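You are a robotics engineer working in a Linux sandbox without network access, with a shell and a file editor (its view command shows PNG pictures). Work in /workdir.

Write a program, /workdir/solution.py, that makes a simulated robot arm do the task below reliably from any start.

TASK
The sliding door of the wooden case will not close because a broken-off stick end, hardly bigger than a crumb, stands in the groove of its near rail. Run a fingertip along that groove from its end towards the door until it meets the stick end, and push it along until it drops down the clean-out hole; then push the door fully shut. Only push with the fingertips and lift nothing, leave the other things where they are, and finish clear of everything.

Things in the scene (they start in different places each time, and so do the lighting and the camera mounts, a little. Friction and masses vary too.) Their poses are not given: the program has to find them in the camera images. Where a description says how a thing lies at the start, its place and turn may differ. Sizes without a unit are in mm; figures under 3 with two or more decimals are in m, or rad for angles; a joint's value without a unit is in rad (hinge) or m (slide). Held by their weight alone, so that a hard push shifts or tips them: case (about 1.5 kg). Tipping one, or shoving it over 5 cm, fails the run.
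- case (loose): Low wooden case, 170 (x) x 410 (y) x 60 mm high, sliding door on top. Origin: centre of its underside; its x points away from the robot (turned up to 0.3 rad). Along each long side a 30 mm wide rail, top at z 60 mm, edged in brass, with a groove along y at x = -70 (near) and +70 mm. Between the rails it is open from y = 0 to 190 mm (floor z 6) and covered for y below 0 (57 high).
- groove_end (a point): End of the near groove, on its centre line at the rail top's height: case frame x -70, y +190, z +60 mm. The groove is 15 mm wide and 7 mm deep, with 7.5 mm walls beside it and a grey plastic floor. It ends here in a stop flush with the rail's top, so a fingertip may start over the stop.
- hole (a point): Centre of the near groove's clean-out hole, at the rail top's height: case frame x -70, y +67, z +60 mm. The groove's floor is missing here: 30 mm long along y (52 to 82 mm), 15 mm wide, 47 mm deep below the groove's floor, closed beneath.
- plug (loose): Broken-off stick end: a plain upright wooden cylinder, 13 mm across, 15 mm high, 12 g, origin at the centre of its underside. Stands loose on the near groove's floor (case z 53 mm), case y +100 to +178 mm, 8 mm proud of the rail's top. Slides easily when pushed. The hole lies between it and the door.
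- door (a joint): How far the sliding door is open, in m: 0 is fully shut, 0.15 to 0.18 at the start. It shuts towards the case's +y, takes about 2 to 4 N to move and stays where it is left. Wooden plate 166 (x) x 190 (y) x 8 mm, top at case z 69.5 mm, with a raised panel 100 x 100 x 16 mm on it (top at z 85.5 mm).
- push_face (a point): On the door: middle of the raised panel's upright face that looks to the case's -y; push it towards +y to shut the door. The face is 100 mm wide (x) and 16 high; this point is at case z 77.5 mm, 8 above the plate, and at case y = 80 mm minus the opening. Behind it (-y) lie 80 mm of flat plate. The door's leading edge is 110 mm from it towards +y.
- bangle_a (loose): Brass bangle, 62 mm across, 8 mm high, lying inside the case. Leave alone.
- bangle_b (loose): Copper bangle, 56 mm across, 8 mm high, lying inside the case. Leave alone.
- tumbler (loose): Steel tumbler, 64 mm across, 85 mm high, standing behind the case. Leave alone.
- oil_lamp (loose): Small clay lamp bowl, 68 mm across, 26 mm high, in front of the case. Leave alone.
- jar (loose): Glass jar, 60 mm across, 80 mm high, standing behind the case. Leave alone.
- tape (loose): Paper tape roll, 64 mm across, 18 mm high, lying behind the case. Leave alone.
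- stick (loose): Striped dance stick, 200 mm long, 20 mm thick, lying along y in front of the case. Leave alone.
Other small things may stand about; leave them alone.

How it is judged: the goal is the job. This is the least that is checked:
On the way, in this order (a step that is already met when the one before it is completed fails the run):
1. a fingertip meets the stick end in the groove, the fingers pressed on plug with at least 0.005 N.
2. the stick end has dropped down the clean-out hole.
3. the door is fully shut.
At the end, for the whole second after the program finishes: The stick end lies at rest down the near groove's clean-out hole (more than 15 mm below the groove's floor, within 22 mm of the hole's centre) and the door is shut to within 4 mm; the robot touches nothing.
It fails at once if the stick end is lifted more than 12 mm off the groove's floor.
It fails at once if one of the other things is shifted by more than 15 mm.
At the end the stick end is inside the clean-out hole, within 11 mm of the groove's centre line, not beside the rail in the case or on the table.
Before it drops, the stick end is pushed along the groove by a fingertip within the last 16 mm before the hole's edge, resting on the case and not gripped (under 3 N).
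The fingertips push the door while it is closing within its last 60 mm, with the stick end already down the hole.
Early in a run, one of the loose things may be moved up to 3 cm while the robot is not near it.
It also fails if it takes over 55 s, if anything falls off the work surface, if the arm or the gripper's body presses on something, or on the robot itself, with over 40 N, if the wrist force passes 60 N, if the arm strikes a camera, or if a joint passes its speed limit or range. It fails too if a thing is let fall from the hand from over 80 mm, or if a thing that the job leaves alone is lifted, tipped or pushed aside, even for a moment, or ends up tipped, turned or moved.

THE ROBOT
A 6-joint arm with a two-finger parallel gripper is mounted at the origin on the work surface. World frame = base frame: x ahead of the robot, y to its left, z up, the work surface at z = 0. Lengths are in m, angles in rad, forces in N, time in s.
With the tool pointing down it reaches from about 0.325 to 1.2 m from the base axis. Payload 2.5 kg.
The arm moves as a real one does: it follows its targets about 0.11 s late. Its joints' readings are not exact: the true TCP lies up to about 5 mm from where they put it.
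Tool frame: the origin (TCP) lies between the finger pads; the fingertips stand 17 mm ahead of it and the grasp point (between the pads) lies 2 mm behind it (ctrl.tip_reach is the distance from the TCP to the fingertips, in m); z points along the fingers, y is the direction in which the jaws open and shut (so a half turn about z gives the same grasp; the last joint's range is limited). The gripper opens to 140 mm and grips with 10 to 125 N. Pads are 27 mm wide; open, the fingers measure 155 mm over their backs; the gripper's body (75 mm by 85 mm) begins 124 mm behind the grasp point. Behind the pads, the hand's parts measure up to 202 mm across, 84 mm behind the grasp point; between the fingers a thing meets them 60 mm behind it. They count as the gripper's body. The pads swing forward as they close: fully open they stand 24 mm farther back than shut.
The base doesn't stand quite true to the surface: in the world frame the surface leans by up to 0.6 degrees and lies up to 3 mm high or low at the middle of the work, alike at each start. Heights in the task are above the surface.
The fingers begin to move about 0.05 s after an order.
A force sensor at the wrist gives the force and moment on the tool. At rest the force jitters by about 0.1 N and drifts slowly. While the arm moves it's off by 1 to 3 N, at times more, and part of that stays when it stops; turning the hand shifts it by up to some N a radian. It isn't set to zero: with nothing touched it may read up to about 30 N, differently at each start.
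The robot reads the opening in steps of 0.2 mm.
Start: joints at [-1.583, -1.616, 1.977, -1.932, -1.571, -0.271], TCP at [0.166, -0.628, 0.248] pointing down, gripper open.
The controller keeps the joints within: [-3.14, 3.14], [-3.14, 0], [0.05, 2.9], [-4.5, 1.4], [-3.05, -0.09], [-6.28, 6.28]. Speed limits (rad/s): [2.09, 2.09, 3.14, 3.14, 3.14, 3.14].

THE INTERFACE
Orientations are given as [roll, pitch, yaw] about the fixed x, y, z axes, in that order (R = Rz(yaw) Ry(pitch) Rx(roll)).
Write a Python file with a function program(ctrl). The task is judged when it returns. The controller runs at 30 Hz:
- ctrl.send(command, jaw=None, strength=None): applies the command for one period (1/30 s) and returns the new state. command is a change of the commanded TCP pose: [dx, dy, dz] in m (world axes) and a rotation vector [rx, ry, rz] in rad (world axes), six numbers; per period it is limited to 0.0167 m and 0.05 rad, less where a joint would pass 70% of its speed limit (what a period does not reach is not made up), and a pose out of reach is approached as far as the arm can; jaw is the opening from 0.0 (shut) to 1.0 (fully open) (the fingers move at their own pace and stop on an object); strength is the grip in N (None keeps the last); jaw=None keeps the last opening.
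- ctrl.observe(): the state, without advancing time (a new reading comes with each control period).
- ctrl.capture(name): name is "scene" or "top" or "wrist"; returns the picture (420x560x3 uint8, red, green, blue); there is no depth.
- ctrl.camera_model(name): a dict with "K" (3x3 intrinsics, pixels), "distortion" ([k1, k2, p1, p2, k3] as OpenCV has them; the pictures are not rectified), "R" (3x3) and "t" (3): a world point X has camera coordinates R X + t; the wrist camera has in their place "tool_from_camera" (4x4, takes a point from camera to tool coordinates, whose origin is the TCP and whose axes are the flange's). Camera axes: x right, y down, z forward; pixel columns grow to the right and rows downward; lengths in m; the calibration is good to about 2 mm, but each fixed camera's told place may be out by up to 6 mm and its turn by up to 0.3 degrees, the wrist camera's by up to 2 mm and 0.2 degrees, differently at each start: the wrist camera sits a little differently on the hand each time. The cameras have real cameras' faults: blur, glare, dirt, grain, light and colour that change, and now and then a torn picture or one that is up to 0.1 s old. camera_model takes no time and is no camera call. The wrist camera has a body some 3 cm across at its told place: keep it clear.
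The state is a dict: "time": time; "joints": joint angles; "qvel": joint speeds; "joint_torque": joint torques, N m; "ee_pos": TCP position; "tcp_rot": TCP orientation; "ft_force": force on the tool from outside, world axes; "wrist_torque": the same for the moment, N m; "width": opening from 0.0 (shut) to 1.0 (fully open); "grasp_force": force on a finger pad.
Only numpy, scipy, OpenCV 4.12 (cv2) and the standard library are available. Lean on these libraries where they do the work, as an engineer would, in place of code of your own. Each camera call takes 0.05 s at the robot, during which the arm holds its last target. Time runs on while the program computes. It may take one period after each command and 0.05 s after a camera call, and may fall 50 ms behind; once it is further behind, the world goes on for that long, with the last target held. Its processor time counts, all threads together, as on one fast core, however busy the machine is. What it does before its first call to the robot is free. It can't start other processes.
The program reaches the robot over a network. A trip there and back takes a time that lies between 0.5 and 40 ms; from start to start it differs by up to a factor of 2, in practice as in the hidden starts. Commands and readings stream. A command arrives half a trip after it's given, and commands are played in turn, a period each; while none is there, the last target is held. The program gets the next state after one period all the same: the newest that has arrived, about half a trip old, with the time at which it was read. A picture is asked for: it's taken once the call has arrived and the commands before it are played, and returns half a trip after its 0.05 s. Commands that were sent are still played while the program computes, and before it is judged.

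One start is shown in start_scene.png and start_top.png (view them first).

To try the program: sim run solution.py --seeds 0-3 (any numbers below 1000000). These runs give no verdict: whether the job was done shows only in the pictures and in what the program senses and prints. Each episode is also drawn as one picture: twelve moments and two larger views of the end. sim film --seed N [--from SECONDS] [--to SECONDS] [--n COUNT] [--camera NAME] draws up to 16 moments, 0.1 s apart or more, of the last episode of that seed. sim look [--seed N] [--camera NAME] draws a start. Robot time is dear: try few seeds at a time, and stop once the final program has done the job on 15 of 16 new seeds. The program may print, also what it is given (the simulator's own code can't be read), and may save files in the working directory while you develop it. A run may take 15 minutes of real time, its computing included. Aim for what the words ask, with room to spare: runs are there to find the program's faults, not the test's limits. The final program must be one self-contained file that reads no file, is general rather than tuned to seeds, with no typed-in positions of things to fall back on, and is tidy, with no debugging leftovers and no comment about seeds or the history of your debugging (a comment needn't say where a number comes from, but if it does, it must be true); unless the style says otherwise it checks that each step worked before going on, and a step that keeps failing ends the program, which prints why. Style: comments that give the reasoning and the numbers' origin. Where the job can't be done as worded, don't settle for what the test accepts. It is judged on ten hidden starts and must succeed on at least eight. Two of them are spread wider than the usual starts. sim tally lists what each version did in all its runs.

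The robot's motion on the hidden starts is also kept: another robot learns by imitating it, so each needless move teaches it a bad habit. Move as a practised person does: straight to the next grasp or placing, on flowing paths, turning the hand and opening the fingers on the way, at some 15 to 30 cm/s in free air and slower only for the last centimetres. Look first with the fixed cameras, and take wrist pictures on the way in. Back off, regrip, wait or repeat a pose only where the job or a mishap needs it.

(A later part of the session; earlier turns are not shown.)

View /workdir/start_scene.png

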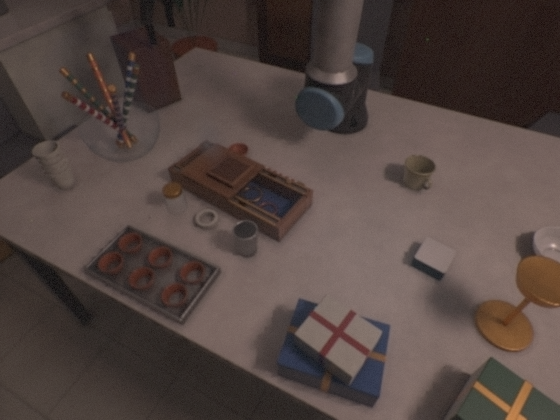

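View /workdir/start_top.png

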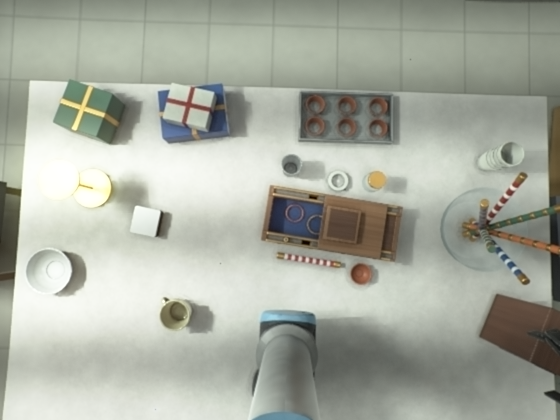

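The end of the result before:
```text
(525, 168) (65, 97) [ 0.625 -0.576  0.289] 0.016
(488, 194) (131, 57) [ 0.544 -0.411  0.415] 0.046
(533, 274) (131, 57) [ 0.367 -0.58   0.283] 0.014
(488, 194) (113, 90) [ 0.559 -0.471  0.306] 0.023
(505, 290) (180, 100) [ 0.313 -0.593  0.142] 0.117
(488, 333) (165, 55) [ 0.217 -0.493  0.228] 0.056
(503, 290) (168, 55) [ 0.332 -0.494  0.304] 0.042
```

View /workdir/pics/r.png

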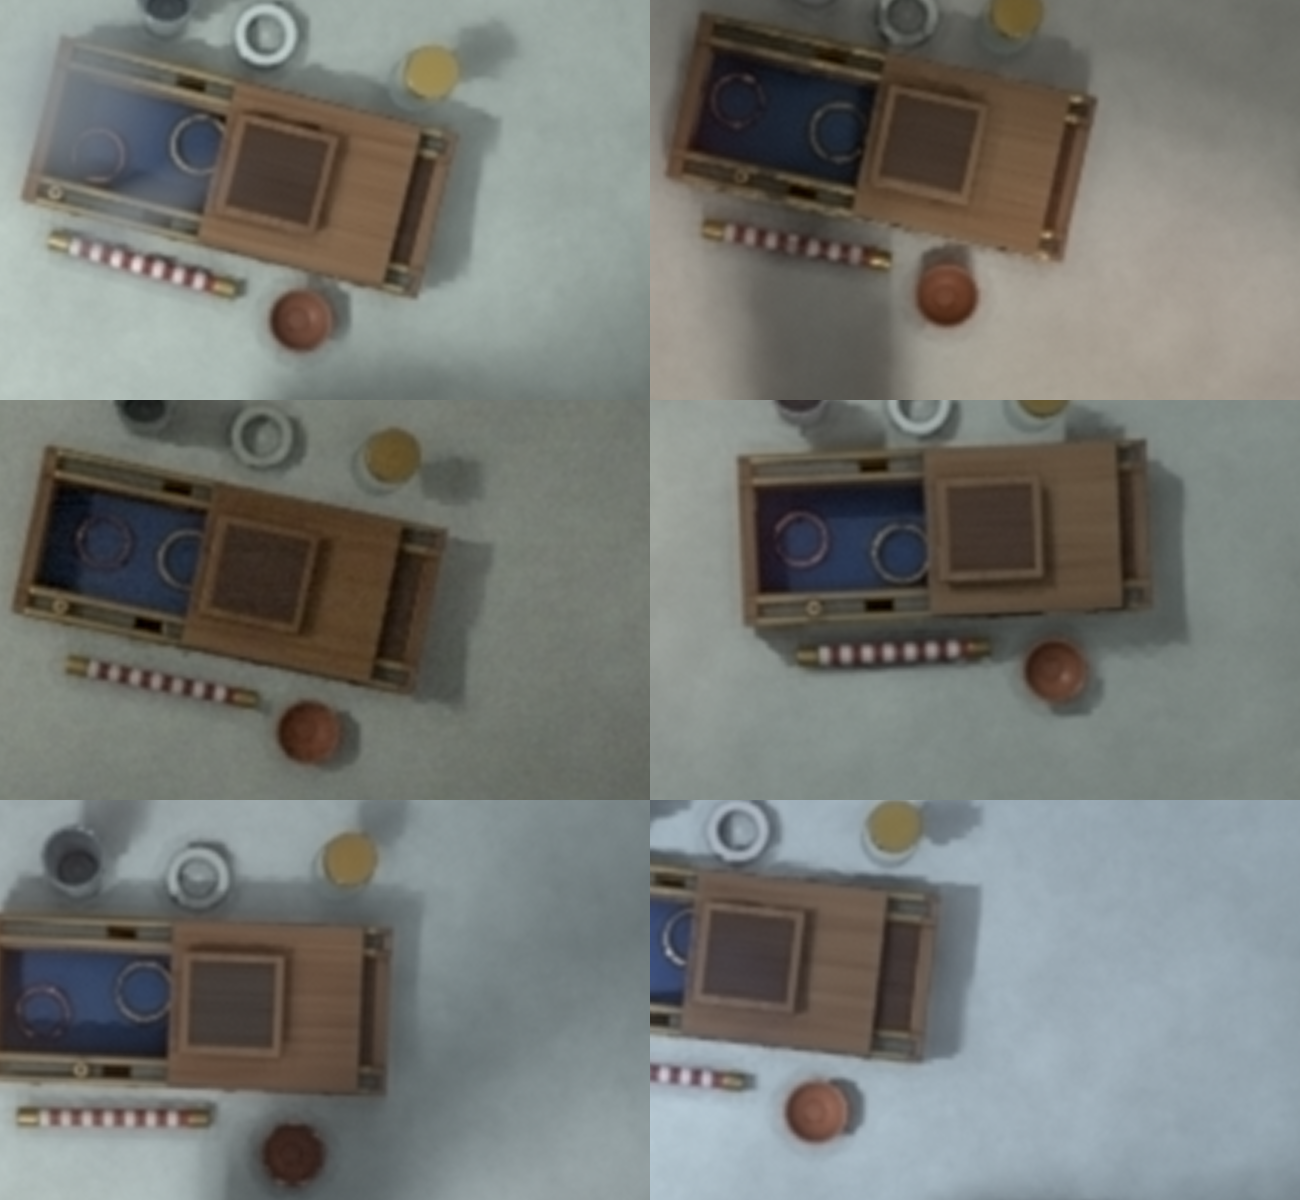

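```bash
cd /workdir; cat > common.py <<'E'
import numpy as np, cv2, pickle, time
from scipy.spatial.transform import Rotation as Rot
def project(m,X):
    P=X.reshape(-1,3)@m['R'].T+m['t']; n=P[:,:2]/P[:,2:]; r2=(n*n).sum(1,keepdims=True); k=m['distortion']
    n=n*(1+k[0]*r2+k[1]*r2*r2)
    return (n*np.diag(m['K'])[:2]+m['K'][:2,2]).reshape(X.shape[:-1]+(2,)).astype(np.float32)
def coarse(img,m):
    s=.005
    x,y=np.meshgrid(np.arange(.2,.95,s),np.arange(-.6,.6,s),indexing='ij')
    f=cv2.GaussianBlur(img,(0,0),.8).astype(np.float32)
    w=(f[...,0]-f[...,2])/(f[...,0]+f[...,2]+10)
    w=cv2.remap(w,project(m,np.dstack([x,y,x*0+.06])),None,cv2.INTER_LINEAR,borderMode=cv2.BORDER_REPLICATE)
    u,v=np.meshgrid(np.arange(-34,35)*s,np.arange(-48,49)*s,indexing='ij')
    best=(-1,)
    for a in np.arange(-.48,.481,.04):
        cx=u*np.cos(a)+v*np.sin(a); cy=-u*np.sin(a)+v*np.cos(a)
        T=((abs(cx)<.085)&(abs(cy)<.205)).astype(np.float32)
        T[(abs(cx)<.055)&(cy>.025)&(cy<.19)]=-1
        r=cv2.matchTemplate(w,T,cv2.TM_CCOEFF_NORMED); _,sc,_,(j,i)=cv2.minMaxLoc(r)
        if sc>best[0]: best=(sc,x[i+34,0],y[0,j+48],a)
    return best
E
cat common.py > p2.py; cat >> p2.py <<'E'
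def program(ctrl):
    s=ctrl.observe(); t=time.process_time()
    top=ctrl.capture('top'); tm=ctrl.camera_model('top')
    sc,x,y,a=coarse(top,tm); print(sc,x,y,a,time.process_time()-t)
    C=Rot.from_euler('z',a); W=lambda p: C.apply(p)+[x,y,0]
    st={'p':s['ee_pos'].copy(),'R':Rot.from_euler('xyz',s['tcp_rot'])}; log=[]; pics=[]
    def step(p,R):
        s=ctrl.send(np.r_[p-st['p'],(R*st['R'].inv()).as_rotvec()],jaw=0.0,strength=20); st['p']=p; st['R']=R; log.append((p,s)); return s
    Rg=Rot.from_euler('xyz',[np.pi,0,a])
    def go(p,T):
        p0,R0=st['p'],st['R']; d=(Rg*R0.inv()).as_rotvec(); n=int(T*30)
        for i in range(1,n+1):
            u=i/n; u=u**3*(10-15*u+6*u*u); step(p0+(p-p0)*u,Rot.from_rotvec(d*u)*R0)
    def pic():
        for i in range(8): step(st['p'],st['R'])
        pics.append((ctrl.capture('wrist'),ctrl.observe()))
    go(W([-.07,.2,.25]),4); pic()
    go(W([-.07,.2,.16]),1); pic()
    go(W([-.07,.2,.097]),1); pic()
    pics.append((ctrl.capture('scene'),ctrl.observe()))
    f0=ctrl.observe()['ft_force']
    for i in range(120):
        s=step(st['p']-[0,0,.0004],Rg)
        if s['ft_force'][2]-f0[2]>6: break
    print('touch',s['ee_pos'],st['p'])
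    pic()
    go(st['p']+[0,0,.04],.6)
    go(W([-.07,.08,.12]),1); pic()
    go(W([0,-.11,.13]),1.4); pic()
    go(W([0,.06,.14]),1.4); pic()
    pickle.dump(dict(top=top,tm=tm,wm=ctrl.camera_model('wrist'),log=log,pics=pics,c=(x,y,a)),open('/workdir/d/q_%d.pkl'%(time.time()*1000),'wb'))
E
python3 -c "
from common import *
import glob
for f in sorted(glob.glob('d/p_*')):
  p=pickle.load(open(f,'rb'));t=time.time();print(coarse(p['top'],p['top_m']),time.time()-t)
"; sim run p2.py --seeds 0-1; ls pics
python3 -c "
from common import *
import glob
for k,f in enumerate(sorted(glob.glob('d/q_*'))):
  p=pickle.load(open(f,'rb')); I=[i for i,s in p['pics']]; I.append(I[0]*0)
  cv2.imwrite(f'pics/w{k}.png',np.vstack([np.hstack(I[i:i+3]) for i in (0,3,6)])[...,::-1])
"
```

View /workdir/pics/w0.png

View /workdir/pics/w1.png

```text
(0.7458095550537109, np.float64(0.5350000000000004), np.float64(-0.03999999999999948), np.float64(-0.2400000000000001)) 0.016006946563720703
(0.7843140959739685, np.float64(0.5600000000000003), np.float64(-0.034999999999999476), np.float64(-0.20000000000000012)) 0.01243281364440918
(0.8093202710151672, np.float64(0.5300000000000002), np.float64(-0.024999999999999467), np.float64(-0.20000000000000012)) 0.011620283126831055
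(0.7830613255500793, np.float64(0.5650000000000004), np.float64(-0.09999999999999953), np.float64(0.039999999999999813)) 0.011685609817504883
(0.781508207321167, np.float64(0.4950000000000003), np.float64(0.010000000000000564), np.float64(-2.220446049250313e-16)) 0.011121749877929688
(0.7581960558891296, np.float64(0.5450000000000004), np.float64(0.12500000000000067), np.float64(-0.12000000000000016)) 0.011263608932495117
(0.8051075339317322, np.float64(0.5000000000000002), np.float64(0.025000000000000577), np.float64(-0.12000000000000016)) 0.011083126068115234
seed 0: ran (16.16 s)
  peaks (forces smoothed over 0.04 s; joint_speed as a share of its limit): {'wrist_N': 23.92, 'joint_speed': 0.48}
  printed:
    0.7458095550537109 0.5350000000000004 -0.03999999999999948 -0.2400000000000001 0.017727532000000018
    touch [0.51461272 0.17088716 0.07270814] [0.51454687 0.17090678 0.0714    ]
seed 1: ran (16.16 s)
  peaks (forces smoothed over 0.04 s; joint_speed as a share of its limit): {'wrist_N': 23.33, 'joint_speed': 0.55}
  printed:
    0.781508207321167 0.4950000000000003 0.010000000000000564 -2.220446049250313e-16 0.013637860000000002
    touch [0.42500009 0.21000031 0.07264329] [0.425  0.21   0.0714]
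seed 0 drawn, picture: /workdir/pics/film_10_0.png
seed 1 drawn, picture: /workdir/pics/film_10_1.png
2 run
film_10_0.png
film_10_1.png
r.png
scene.png
top.png
```

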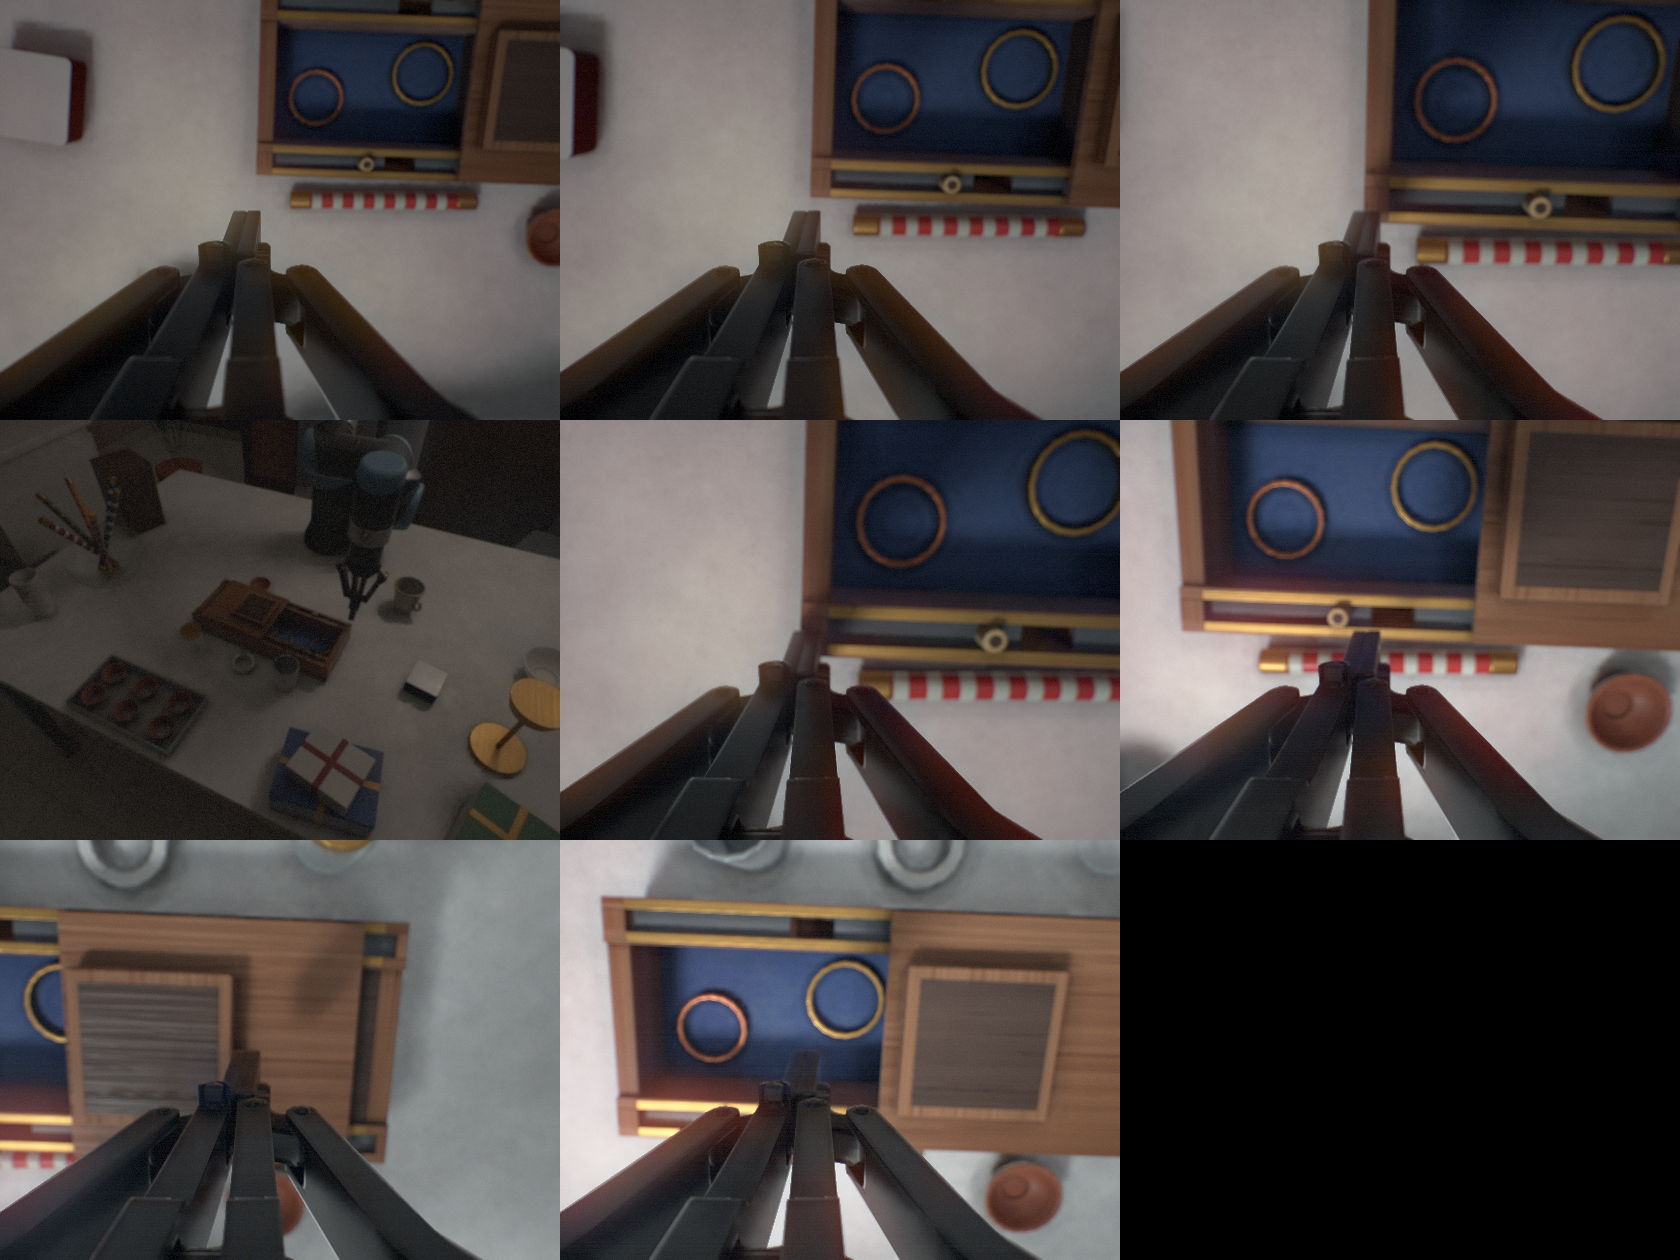

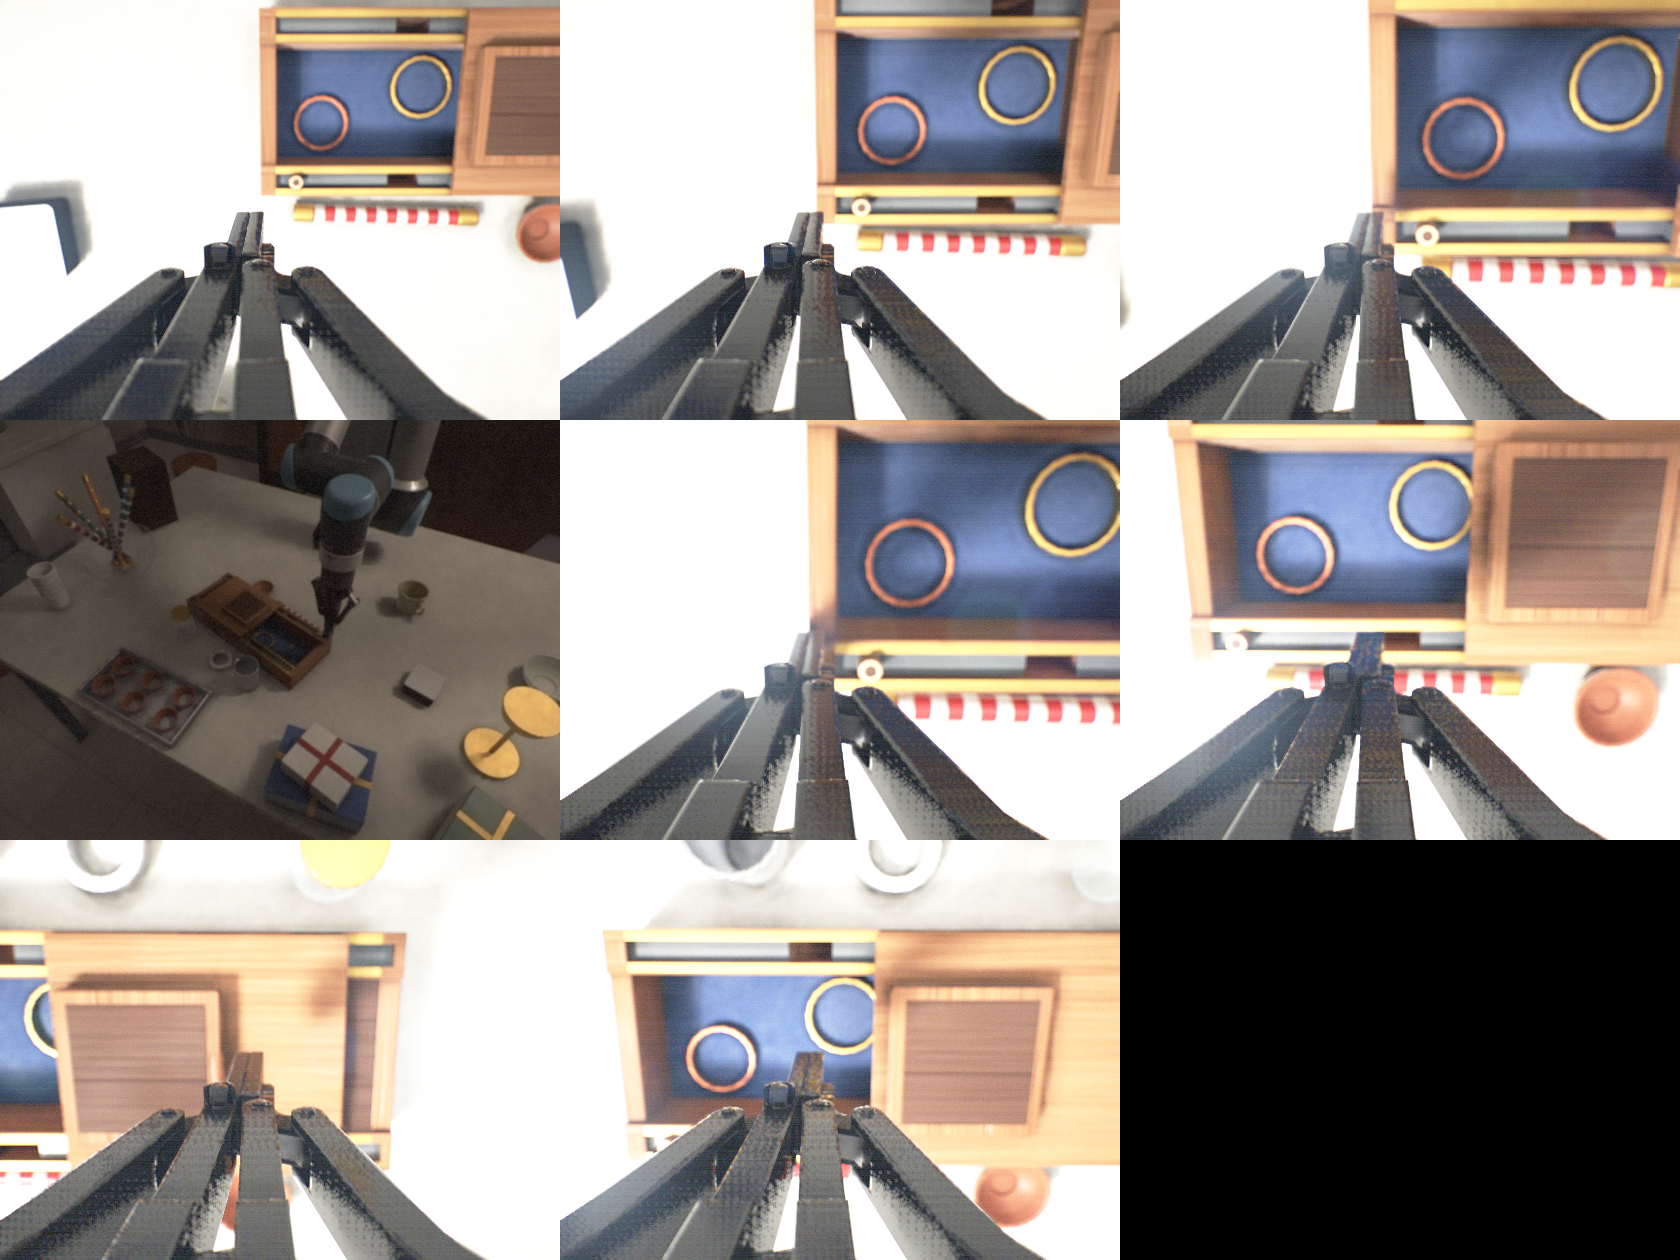

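```bash
cd /workdir; python3 -c "
from common import *
import glob
np.set_printoptions(precision=4,suppress=True,linewidth=200)
for k,f in enumerate(sorted(glob.glob('d/q_*'))):
  p=pickle.load(open(f,'rb')); L=p['log']
  print(p['c'])
  for i,(c,s) in enumerate(L):
    if (i<200 and i%12==0) or (200<=i<245 and i%3==0) or 245<=i<285 or (i>285 and i%8==0): print(i,round(s['time'],3),c,(s['ee_pos']-c)*1000,s['ft_force'].round(2),round(s['width'],3),round(s['grasp_force'],1))
"; python3 -c "import matplotlib; print('mpl')"
```

View /workdir/pics/film_10_0.png

```text
(np.float64(0.4950000000000003), np.float64(0.010000000000000564), np.float64(-2.220446049250313e-16))
0 0.083 [ 0.1663 -0.6284  0.2482] [-0.0178 -0.0068  0.0072] [  2.68 -16.57  -7.69] 0.999 0.0
12 0.483 [ 0.1691 -0.6194  0.2482] [-1.3876 -4.4438 -0.0254] [  4.49 -16.34  -4.81] 0.335 2.0
24 0.883 [ 0.183  -0.5743  0.2483] [ -4.7595 -15.4618   0.0945] [  2.2  -17.01  -7.79] 0.0 0.0
36 1.283 [ 0.2114 -0.4823  0.2485] [ -8.3138 -27.478    0.1217] [  3.34 -16.15  -7.15] 0.0 0.0
48 1.683 [ 0.2522 -0.3501  0.2488] [-10.8239 -36.6632   0.2854] [  2.47 -16.18  -7.61] 0.0 0.0
60 2.083 [ 0.2997 -0.1961  0.2491] [-11.4987 -40.5268   0.1869] [  5.03 -14.34  -7.47] 0.0 0.0
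72 2.483 [ 0.3466 -0.0441  0.2495] [-10.6342 -38.2746   0.0024] [  4.78 -14.93  -8.47] 0.0 0.0
84 2.883 [0.3856 0.0824 0.2497] [ -8.58   -30.16     0.1354] [  2.95 -13.66  -7.29] 0.0 0.0
96 3.283 [0.4116 0.1666 0.2499] [ -5.3454 -18.1162   0.0658] [  4.14 -13.67  -8.38] 0.0 0.0
108 3.683 [0.4233 0.2044 0.25  ] [-1.9264 -6.3581  0.0055] [  3.06 -14.18  -8.66] 0.0 0.0
120 4.083 [0.425 0.21  0.25 ] [-0.0762 -0.2107  0.0002] [  3.3  -14.39  -7.61] 0.0 0.0
132 4.533 [0.425  0.21   0.2468] [0.0676 0.0074 2.62  ] [  3.51 -14.39  -7.18] 0.0 0.0
144 4.933 [0.425  0.21   0.1939] [ 0.2464  0.0283 16.9549] [  2.91 -14.7   -7.43] 0.0 0.0
156 5.333 [0.425 0.21  0.16 ] [-0.197  -0.0278  2.711 ] [  2.93 -14.62  -8.28] 0.0 0.0
168 5.783 [0.425  0.21   0.1595] [-0.0043  0.0029  0.4918] [  3.37 -14.49  -7.49] 0.0 0.0
180 6.183 [0.425  0.21   0.1285] [ 0.1807  0.0275 11.4125] [  3.34 -14.27  -7.01] 0.0 0.0
192 6.583 [0.425  0.21   0.0975] [-0.156  -0.0169  3.9267] [  3.07 -14.34  -7.86] 0.0 0.0
201 6.883 [0.425 0.21  0.097] [-0.0236 -0.0077  0.0399] [  3.42 -14.32  -7.58] 0.0 0.0
204 7.092 [0.425  0.21   0.0966] [-0.0064  0.0039  0.3878] [  3.43 -14.38  -7.42] 0.0 0.0
207 7.192 [0.425  0.21   0.0954] [0.0423 0.0164 1.0933] [  3.15 -14.24  -7.56] 0.0 0.0
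210 7.292 [0.425  0.21   0.0942] [0.014  0.004  1.2179] [  3.34 -14.89  -7.63] 0.0 0.0
213 7.392 [0.425 0.21  0.093] [ 0.0177 -0.0018  1.2501] [  3.14 -14.84  -7.54] 0.0 0.0
216 7.492 [0.425  0.21   0.0918] [-0.0144  0.0033  1.2312] [  3.29 -14.62  -7.35] 0.0 0.0
219 7.592 [0.425  0.21   0.0906] [0.0063 0.0009 1.2445] [  3.1  -14.51  -7.68] 0.0 0.0
222 7.692 [0.425  0.21   0.0894] [0.0011 0.0046 1.243 ] [  3.28 -14.8   -7.52] 0.0 0.0
225 7.792 [0.425  0.21   0.0882] [0.0083 0.0035 1.2511] [  3.12 -14.77  -7.09] 0.0 0.0
228 7.892 [0.425 0.21  0.087] [-0.0063  0.016   1.2453] [  3.4  -14.42  -7.67] 0.0 0.0
231 7.992 [0.425  0.21   0.0858] [-0.0014 -0.0025  1.2402] [  3.38 -14.43  -7.11] 0.0 0.0
234 8.092 [0.425  0.21   0.0846] [0.006  0.0078 1.247 ] [  3.31 -14.41  -7.44] 0.0 0.0
237 8.192 [0.425  0.21   0.0834] [-0.0061  0.0065  1.2396] [  3.37 -14.12  -7.67] 0.0 0.0
240 8.292 [0.425  0.21   0.0822] [-0.001   0.0061  1.2396] [  2.97 -14.28  -7.21] 0.0 0.0
243 8.392 [0.425 0.21  0.081] [0.0008 0.0016 1.2413] [  3.35 -14.63  -7.33] 0.0 0.0
245 8.458 [0.425  0.21   0.0802] [ 0.0068 -0.0001  1.2536] [  3.38 -14.44  -7.72] 0.0 0.0
246 8.492 [0.425  0.21   0.0798] [0.0047 0.0095 1.2475] [  3.52 -14.31  -7.82] 0.0 0.0
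247 8.525 [0.425  0.21   0.0794] [0.0066 0.0045 1.252 ] [  3.18 -14.44  -7.69] 0.0 0.0
248 8.558 [0.425 0.21  0.079] [-0.0059  0.0103  1.2393] [  3.2  -14.35  -7.63] 0.0 0.0
249 8.592 [0.425  0.21   0.0786] [-0.0096 -0.0056  1.2356] [  3.2  -14.28  -7.73] 0.0 0.0
250 8.625 [0.425  0.21   0.0782] [-0.0141  0.007   1.2315] [  3.45 -14.25  -7.62] 0.0 0.0
251 8.658 [0.425  0.21   0.0778] [-0.0024  0.004   1.2481] [  3.02 -14.39  -7.72] 0.0 0.0
252 8.692 [0.425  0.21   0.0774] [-0.0099  0.006   1.2396] [  3.22 -14.56  -7.78] 0.0 0.0
253 8.725 [0.425 0.21  0.077] [-0.0015  0.0003  1.2396] [  3.34 -14.49  -7.64] 0.0 0.0
254 8.758 [0.425  0.21   0.0766] [-0.0035  0.0035  1.2358] [  3.56 -14.46  -7.56] 0.0 0.0
255 8.792 [0.425  0.21   0.0762] [-0.0139 -0.0016  1.2317] [  3.52 -14.38  -7.69] 0.0 0.0
256 8.825 [0.425  0.21   0.0758] [-0.0065  0.0042  1.2385] [  3.39 -14.71  -7.55] 0.0 0.0
257 8.858 [0.425  0.21   0.0754] [ 0.0012 -0.0047  1.2458] [  3.24 -14.74  -7.38] 0.0 0.0
258 8.892 [0.425 0.21  0.075] [0.0046 0.0009 1.2469] [  3.16 -14.73  -7.71] 0.0 0.0
259 8.925 [0.425  0.21   0.0746] [-0.0046  0.0007  1.2368] [  2.9  -14.37  -7.69] 0.0 0.0
260 8.958 [0.425  0.21   0.0742] [0.0027 0.0043 1.2488] [  3.08 -14.41  -7.58] 0.0 0.0
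261 8.992 [0.425  0.21   0.0738] [0.0024 0.0042 1.2475] [  3.21 -14.51  -7.64] 0.0 0.0
262 9.025 [0.425  0.21   0.0734] [-0.0046 -0.0044  1.2359] [  3.27 -14.65  -7.76] 0.0 0.0
263 9.058 [0.425 0.21  0.073] [-0.0057 -0.0092  1.2394] [  3.61 -14.62  -7.81] 0.0 0.0
264 9.092 [0.425  0.21   0.0726] [-0.0046  0.0041  1.2465] [  3.29 -14.58  -7.81] 0.0 0.0
265 9.125 [0.425  0.21   0.0722] [-0.0064  0.0034  1.2394] [  3.21 -14.41  -7.4 ] 0.0 0.0
266 9.158 [0.425  0.21   0.0718] [0.0071 0.0131 1.2481] [  3.33 -14.51  -7.36] 0.0 0.0
267 9.192 [0.425  0.21   0.0714] [0.0001 0.0003 1.2433] [ -0.25 -15.26   5.31] 0.0 7.1
268 9.225 [0.425  0.21   0.0714] [0.2873 0.0515 1.144 ] [ -1.55 -14.41  10.88] 0.0 9.2
269 9.258 [0.425  0.21   0.0714] [0.6064 0.1021 1.1154] [ -2.29 -14.13  12.84] 0.0 10.2
270 9.292 [0.425  0.21   0.0714] [0.8011 0.1249 1.105 ] [ -2.68 -13.82  13.89] 0.0 10.7
271 9.325 [0.425  0.21   0.0714] [0.9381 0.1558 1.1068] [ -3.   -14.02  14.48] 0.0 11.0
272 9.358 [0.425  0.21   0.0714] [0.9865 0.1693 1.0773] [ -3.04 -14.11  14.72] 0.0 11.2
273 9.392 [0.425  0.21   0.0714] [1.0384 0.1679 1.0782] [ -3.12 -14.    14.77] 0.0 11.2
274 9.425 [0.425  0.21   0.0714] [1.0725 0.1805 1.0958] [ -3.17 -13.92  14.85] 0.0 11.2
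275 9.458 [0.425  0.21   0.0714] [1.0902 0.1676 1.0903] [ -3.05 -14.02  14.72] 0.0 11.2
276 9.542 [0.425  0.21   0.0715] [1.0881 0.1847 1.0257] [ -2.98 -13.98  14.72] 0.0 11.2
277 9.575 [0.425  0.21   0.0719] [1.0979 0.198  0.6622] [ -2.22 -13.82  13.33] 0.0 10.4
278 9.608 [0.425  0.21   0.0728] [ 1.035   0.1817 -0.2596] [  1.56 -13.24   5.7 ] 0.0 6.7
279 9.642 [0.425  0.21   0.0745] [ 0.8764  0.1745 -1.747 ] [  4.67 -14.14  -6.68] -0.0 0.4
280 9.675 [0.425  0.21   0.0768] [ 0.4035  0.0605 -3.804 ] [  3.47 -14.55  -8.72] 0.0 0.0
281 9.708 [0.425  0.21   0.0798] [ 0.0271  0.0022 -5.9424] [  3.37 -14.29  -8.25] 0.0 0.0
282 9.742 [0.425  0.21   0.0833] [-0.138  -0.0219 -7.902 ] [  3.65 -14.6   -8.2 ] 0.0 0.0
283 9.775 [0.425  0.21   0.0873] [-0.2068 -0.0274 -9.6053] [  3.1  -14.84  -7.86] 0.0 0.0
284 9.808 [0.425  0.21   0.0914] [ -0.2257  -0.0381 -10.9355] [  3.95 -15.1   -7.39] 0.0 0.0
288 9.942 [0.425 0.21  0.106] [  0.0037  -0.0021 -10.9836] [  3.39 -14.56  -7.93] 0.0 0.0
296 10.208 [0.425  0.209  0.1115] [ 0.2209  0.9039 -0.4932] [  3.6  -14.29  -7.07] 0.0 0.0
304 10.475 [0.425  0.1786 0.1136] [ 0.039  15.6608 -1.1142] [  4.17 -13.89  -7.88] 0.0 0.0
312 10.742 [0.425  0.1214 0.1178] [ 0.2346 21.7858 -1.5187] [  3.17 -14.17  -8.17] 0.0 0.0
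320 11.008 [0.425  0.091  0.1199] [ 0.1474  7.7233 -0.5045] [  2.94 -15.73  -7.61] 0.0 0.0
328 11.275 [0.425 0.09  0.12 ] [ 0.0132  0.1458 -0.0124] [  3.35 -14.43  -7.67] 0.0 0.0
336 11.592 [0.426  0.0873 0.1201] [-0.8006  2.1353 -0.1191] [  2.87 -14.07  -7.74] 0.0 0.0
344 11.858 [0.4373 0.0566 0.1218] [-5.6131 15.3157 -0.8411] [  2.16 -13.33  -6.78] 0.0 0.0
352 12.125 [ 0.46  -0.005  0.125] [-9.0918 25.5023 -1.309 ] [  4.21 -13.73  -8.63] 0.0 0.0
360 12.392 [ 0.4827 -0.0666  0.1282] [-7.8393 22.2663 -1.0564] [  4.41 -15.56  -7.44] 0.0 0.0
368 12.658 [ 0.494  -0.0973  0.1299] [-3.0256  8.5625 -0.3785] [  3.74 -15.58  -6.71] 0.0 0.0
376 12.925 [ 0.495 -0.1    0.13 ] [-0.1026  0.2822 -0.0111] [  3.71 -14.57  -7.41] 0.0 0.0
384 13.242 [ 0.495  -0.0994  0.13  ] [ 0.0019 -0.4557 -0.0356] [  3.53 -14.54  -7.59] 0.0 0.0
392 13.508 [ 0.495  -0.0802  0.1312] [  0.0254 -10.3724  -0.6188] [  3.24 -15.32  -7.64] 0.0 0.0
400 13.775 [ 0.495  -0.0301  0.1341] [  0.1789 -21.3311  -1.2484] [  3.83 -15.75  -7.2 ] 0.0 0.0
408 14.042 [0.495  0.0281 0.1375] [  0.239  -21.6472  -1.2517] [  3.65 -15.09  -6.78] 0.0 0.0
416 14.308 [0.495  0.064  0.1396] [  0.1096 -10.9872  -0.6076] [  3.33 -14.08  -7.57] 0.0 0.0
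424 14.575 [0.495 0.07  0.14 ] [ 0.0035 -0.8203 -0.0317] [  3.16 -13.74  -7.67] 0.0 0.0
(np.float64(0.5350000000000004), np.float64(-0.03999999999999948), np.float64(-0.2400000000000001))
0 0.083 [ 0.1663 -0.6284  0.2482] [ 0.0029 -0.0178  0.0194] [  8.98  17.62 -29.64] 0.999 0.0
12 0.483 [ 0.1701 -0.6198  0.2482] [-1.8503 -4.2563 -0.0145] [ 10.58  17.38 -27.01] 0.335 2.0
24 0.883 [ 0.1888 -0.5768  0.2483] [ -6.3822 -14.758    0.0961] [  7.88  16.75 -30.41] 0.0 0.0
36 1.283 [ 0.227  -0.4891  0.2485] [-11.2163 -26.256    0.0879] [  7.04  17.48 -29.33] 0.0 0.0
48 1.683 [ 0.2819 -0.3631  0.2488] [-14.6591 -35.0361   0.1658] [  7.65  17.23 -30.21] 0.0 0.0
60 2.083 [ 0.3459 -0.2162  0.2491] [-15.8662 -38.8103   0.1056] [  7.27  17.52 -29.88] 0.0 0.0
72 2.483 [ 0.409  -0.0714  0.2495] [-14.9245 -36.6131   0.0174] [  6.47  17.36 -30.03] 0.0 0.0
84 2.883 [0.4615 0.0492 0.2497] [-11.8969 -28.7721   0.1077] [  7.13  16.07 -29.38] 0.0 0.0
96 3.283 [0.4965 0.1296 0.2499] [ -7.2855 -17.2725   0.0583] [  7.42  16.95 -29.9 ] 0.0 0.0
108 3.683 [0.5122 0.1656 0.25  ] [-2.5923 -6.0656  0.0048] [  6.59  17.05 -29.53] 0.0 0.0
120 4.083 [0.5145 0.1709 0.25  ] [-0.0907 -0.1997 -0.0011] [  6.38  16.82 -29.72] 0.0 0.0
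132 4.533 [0.5145 0.1709 0.2468] [ 0.0661 -0.0112  2.6073] [  6.53  17.19 -29.48] 0.0 0.0
144 4.933 [0.5145 0.1709 0.1939] [ 0.265  -0.0079 16.9812] [  7.29  17.81 -29.06] 0.0 0.0
156 5.333 [0.5145 0.1709 0.16  ] [-0.2001 -0.0215  2.7355] [  6.53  16.81 -30.77] 0.0 0.0
168 5.783 [0.5145 0.1709 0.1595] [ 0.0043 -0.0087  0.4933] [  6.46  16.66 -29.49] 0.0 0.0
180 6.183 [0.5145 0.1709 0.1285] [ 0.207  -0.0122 11.4416] [  6.15  16.71 -28.49] 0.0 0.0
192 6.583 [0.5145 0.1709 0.0975] [-0.1315 -0.0182  3.9779] [  5.95  16.44 -30.33] 0.0 0.0
201 6.883 [0.5145 0.1709 0.097 ] [-0.0352 -0.0071  0.0089] [  6.35  17.02 -29.65] 0.0 0.0
204 7.092 [0.5145 0.1709 0.0966] [ 0.0101 -0.0062  0.4029] [  6.21  17.08 -29.62] 0.0 0.0
207 7.192 [0.5145 0.1709 0.0954] [ 0.0352 -0.0054  1.0799] [  6.39  17.09 -29.28] 0.0 0.0
210 7.292 [0.5145 0.1709 0.0942] [ 0.0364 -0.0125  1.2411] [  6.29  16.98 -29.87] 0.0 0.0
213 7.392 [0.5145 0.1709 0.093 ] [ 0.0289 -0.0055  1.2615] [  6.33  16.98 -29.22] 0.0 0.0
216 7.492 [0.5145 0.1709 0.0918] [ 0.0043 -0.0054  1.2468] [  6.49  16.93 -29.46] 0.0 0.0
219 7.592 [0.5145 0.1709 0.0906] [ 0.0092 -0.0058  1.2478] [  6.57  16.91 -29.79] 0.0 0.0
222 7.692 [0.5145 0.1709 0.0894] [ 0.0099 -0.008   1.2431] [  6.41  17.1  -29.57] 0.0 0.0
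225 7.792 [0.5145 0.1709 0.0882] [ 0.0032 -0.0055  1.2471] [  6.6   17.18 -29.69] 0.0 0.0
228 7.892 [0.5145 0.1709 0.087 ] [ 0.0075 -0.006   1.238 ] [  6.76  17.13 -29.46] 0.0 0.0
231 7.992 [0.5145 0.1709 0.0858] [-0.0036 -0.0002  1.242 ] [  6.12  16.62 -29.7 ] 0.0 0.0
234 8.092 [0.5145 0.1709 0.0846] [ 0.0054 -0.0134  1.2431] [  6.44  17.1  -29.42] 0.0 0.0
237 8.192 [0.5145 0.1709 0.0834] [ 0.     -0.0159  1.2432] [  6.47  17.15 -29.47] 0.0 0.0
240 8.292 [0.5145 0.1709 0.0822] [ 0.0117 -0.0186  1.2471] [  6.67  16.87 -29.73] 0.0 0.0
243 8.392 [0.5145 0.1709 0.081 ] [ 0.008  -0.0101  1.2416] [  6.37  16.67 -29.24] 0.0 0.0
245 8.458 [0.5145 0.1709 0.0802] [ 0.0156 -0.0109  1.2532] [  6.21  16.88 -29.42] 0.0 0.0
246 8.492 [0.5145 0.1709 0.0798] [ 0.0096 -0.0105  1.2494] [  6.39  16.86 -29.42] 0.0 0.0
247 8.525 [0.5145 0.1709 0.0794] [-0.005  -0.0113  1.2311] [  6.36  17.14 -29.75] 0.0 0.0
248 8.558 [0.5145 0.1709 0.079 ] [-0.0019  0.0051  1.2426] [  6.5   16.7  -29.63] 0.0 0.0
249 8.592 [0.5145 0.1709 0.0786] [0.008  0.0024 1.249 ] [  6.46  16.83 -29.84] 0.0 0.0
250 8.625 [0.5145 0.1709 0.0782] [ 0.0136 -0.0121  1.2574] [  6.46  16.35 -29.91] 0.0 0.0
251 8.658 [0.5145 0.1709 0.0778] [-0.0059 -0.0226  1.2422] [  6.44  16.31 -29.98] 0.0 0.0
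252 8.692 [0.5145 0.1709 0.0774] [ 0.0028 -0.0011  1.2451] [  6.33  16.73 -29.66] 0.0 0.0
253 8.725 [0.5145 0.1709 0.077 ] [ 0.0138 -0.0096  1.2485] [  6.75  16.87 -29.43] 0.0 0.0
254 8.758 [0.5145 0.1709 0.0766] [ 0.0199 -0.0183  1.2583] [  6.92  17.04 -29.59] 0.0 0.0
255 8.792 [0.5145 0.1709 0.0762] [ 0.0095 -0.0125  1.2401] [  6.8   16.87 -29.66] 0.0 0.0
256 8.825 [0.5145 0.1709 0.0758] [ 0.0026 -0.0154  1.237 ] [  6.41  16.97 -30.07] 0.0 0.0
257 8.858 [0.5145 0.1709 0.0754] [-0.0025 -0.0085  1.2484] [  6.24  16.86 -30.07] 0.0 0.0
258 8.892 [0.5145 0.1709 0.075 ] [-0.0152 -0.0038  1.2279] [  6.31  16.65 -29.64] 0.0 0.0
259 8.925 [0.5145 0.1709 0.0746] [ 0.0034 -0.0152  1.2481] [  6.18  16.78 -29.37] 0.0 0.0
260 8.958 [0.5145 0.1709 0.0742] [ 0.0193 -0.008   1.2458] [  6.3   16.52 -29.6 ] 0.0 0.0
261 8.992 [0.5145 0.1709 0.0738] [ 0.0055 -0.0086  1.2397] [  6.28  16.5  -29.23] 0.0 0.0
262 9.025 [0.5145 0.1709 0.0734] [ 0.0208 -0.0062  1.2521] [  6.31  16.65 -29.32] 0.0 0.0
263 9.058 [0.5145 0.1709 0.073 ] [-0.0117 -0.0063  1.2267] [  6.04  16.59 -29.56] 0.0 0.0
264 9.092 [0.5145 0.1709 0.0726] [ 0.0173 -0.0055  1.2636] [  6.04  16.49 -29.41] 0.0 0.0
265 9.125 [0.5145 0.1709 0.0722] [ 0.0046 -0.005   1.2442] [  6.41  16.71 -29.39] 0.0 0.0
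266 9.158 [0.5145 0.1709 0.0718] [ 0.006  -0.0122  1.2459] [  6.52  16.83 -29.52] 0.0 0.0
267 9.192 [0.5145 0.1709 0.0714] [ 0.0658 -0.0196  1.3081] [  1.05  16.09 -14.  ] 0.0 7.9
268 9.225 [0.5145 0.1709 0.0714] [ 0.4246 -0.0142  1.2771] [  1.38  16.67 -11.31] 0.0 9.3
269 9.258 [0.5145 0.1709 0.0714] [ 0.7163 -0.0002  1.2475] [ 1.16 16.78 -8.42] 0.0 10.6
270 9.292 [0.5145 0.1709 0.0714] [0.9069 0.0116 1.2284] [ 0.99 16.82 -7.41] 0.0 11.1
271 9.325 [0.5145 0.1709 0.0714] [1.0355 0.0168 1.2216] [ 0.78 16.94 -6.74] 0.0 11.4
272 9.358 [0.5145 0.1709 0.0714] [1.0944 0.0179 1.2062] [ 0.66 17.02 -6.48] 0.0 11.5
273 9.392 [0.5145 0.1709 0.0714] [1.1445 0.0108 1.224 ] [ 0.48 16.95 -6.36] 0.0 11.6
274 9.425 [0.5145 0.1709 0.0714] [1.1518 0.0279 1.2148] [ 0.58 16.92 -6.29] 0.0 11.6
275 9.458 [0.5145 0.1709 0.0714] [1.1629 0.0144 1.2177] [ 0.58 16.88 -6.38] 0.0 11.6
276 9.542 [0.5145 0.1709 0.0715] [1.1753 0.0165 1.1485] [ 0.64 16.9  -6.59] 0.0 11.6
277 9.575 [0.5145 0.1709 0.0719] [1.1715 0.0196 0.7642] [ 1.4  16.91 -8.1 ] 0.0 10.8
278 9.608 [0.5145 0.1709 0.0728] [ 1.1448  0.0281 -0.1174] [  5.27  17.06 -15.16] 0.0 7.2
279 9.642 [0.5145 0.1709 0.0745] [ 0.9959  0.0297 -1.6123] [  9.08  17.12 -27.75] -0.0 0.8
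280 9.675 [0.5145 0.1709 0.0768] [ 0.518   0.0125 -3.6939] [  6.53  16.38 -30.19] -0.0 0.0
281 9.708 [0.5145 0.1709 0.0798] [ 0.069  -0.0132 -5.8972] [  6.03  16.66 -31.09] 0.0 0.0
282 9.742 [0.5145 0.1709 0.0833] [-0.1178 -0.0146 -7.8801] [  6.38  16.67 -30.73] -0.0 0.0
283 9.775 [0.5145 0.1709 0.0873] [-0.2023 -0.0214 -9.5984] [  6.45  17.   -30.73] -0.0 0.0
284 9.808 [0.5145 0.1709 0.0914] [ -0.2238  -0.019  -10.9269] [  6.26  16.64 -30.59] 0.0 0.0
288 9.942 [0.5145 0.1709 0.106 ] [  0.0098  -0.0119 -10.9748] [  6.    17.55 -30.18] 0.0 0.0
296 10.208 [0.5143 0.1699 0.1115] [ 0.4504  0.8468 -0.477 ] [  6.32  17.27 -29.61] -0.0 0.0
304 10.475 [0.5071 0.1404 0.1136] [ 3.7883 15.1988 -1.0993] [  7.28  18.   -29.39] -0.0 0.0
312 10.742 [0.4935 0.0848 0.1178] [ 5.3889 21.091  -1.5011] [  7.12  15.52 -29.03] -0.0 0.0
320 11.008 [0.4863 0.0553 0.1199] [ 1.9667  7.4608 -0.5041] [  6.24  15.59 -29.59] 0.0 0.0
328 11.275 [0.486  0.0543 0.12  ] [0.0648 0.1323 0.008 ] [  6.12  16.8  -29.74] -0.0 0.0
336 11.592 [0.4863 0.0515 0.1201] [-0.2538  2.2473 -0.0995] [  6.15  17.45 -29.73] -0.0 0.0
344 11.858 [0.49   0.019  0.1218] [-1.8128 16.1737 -0.8168] [  5.27  16.85 -29.34] -0.0 0.0
352 12.125 [ 0.4974 -0.0463  0.125 ] [-2.7719 26.8746 -1.3722] [  7.28  16.56 -29.99] 0.0 0.0
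360 12.392 [ 0.5048 -0.1115  0.1282] [-2.31   23.4599 -1.098 ] [  5.37  17.3  -30.71] 0.0 0.0
368 12.658 [ 0.5085 -0.144   0.1299] [-0.8935  9.0376 -0.3945] [  6.54  15.51 -29.44] 0.0 0.0
376 12.925 [ 0.5089 -0.1468  0.13  ] [-0.0168  0.2951 -0.0154] [  6.52  16.55 -29.73] 0.0 0.0
384 13.242 [ 0.509  -0.1463  0.13  ] [-0.1034 -0.4461 -0.0341] [  6.5   16.75 -29.71] 0.0 0.0
392 13.508 [ 0.5136 -0.1276  0.1312] [ -2.4232 -10.0961  -0.6109] [  6.01  16.7  -29.92] 0.0 0.0
400 13.775 [ 0.5255 -0.0789  0.1341] [ -4.9013 -20.8056  -1.2424] [  6.11  15.72 -28.55] 0.0 0.0
408 14.042 [ 0.5393 -0.0224  0.1375] [ -4.9315 -21.1311  -1.2396] [  6.24  17.81 -29.56] 0.0 0.0
416 14.308 [0.5478 0.0124 0.1396] [ -2.5091 -10.7026  -0.605 ] [  6.36  18.14 -29.18] -0.0 0.0
424 14.575 [0.5493 0.0183 0.14  ] [-0.1949 -0.8018 -0.0312] [  6.43  16.9  -29.62] 0.0 0.0
Traceback (most recent call last):
  File "<string>", line 1, in <module>
    import matplotlib; print('mpl')
    ^^^^^^^^^^^^^^^^^
ModuleNotFoundError: No module named 'matplotlib'
```

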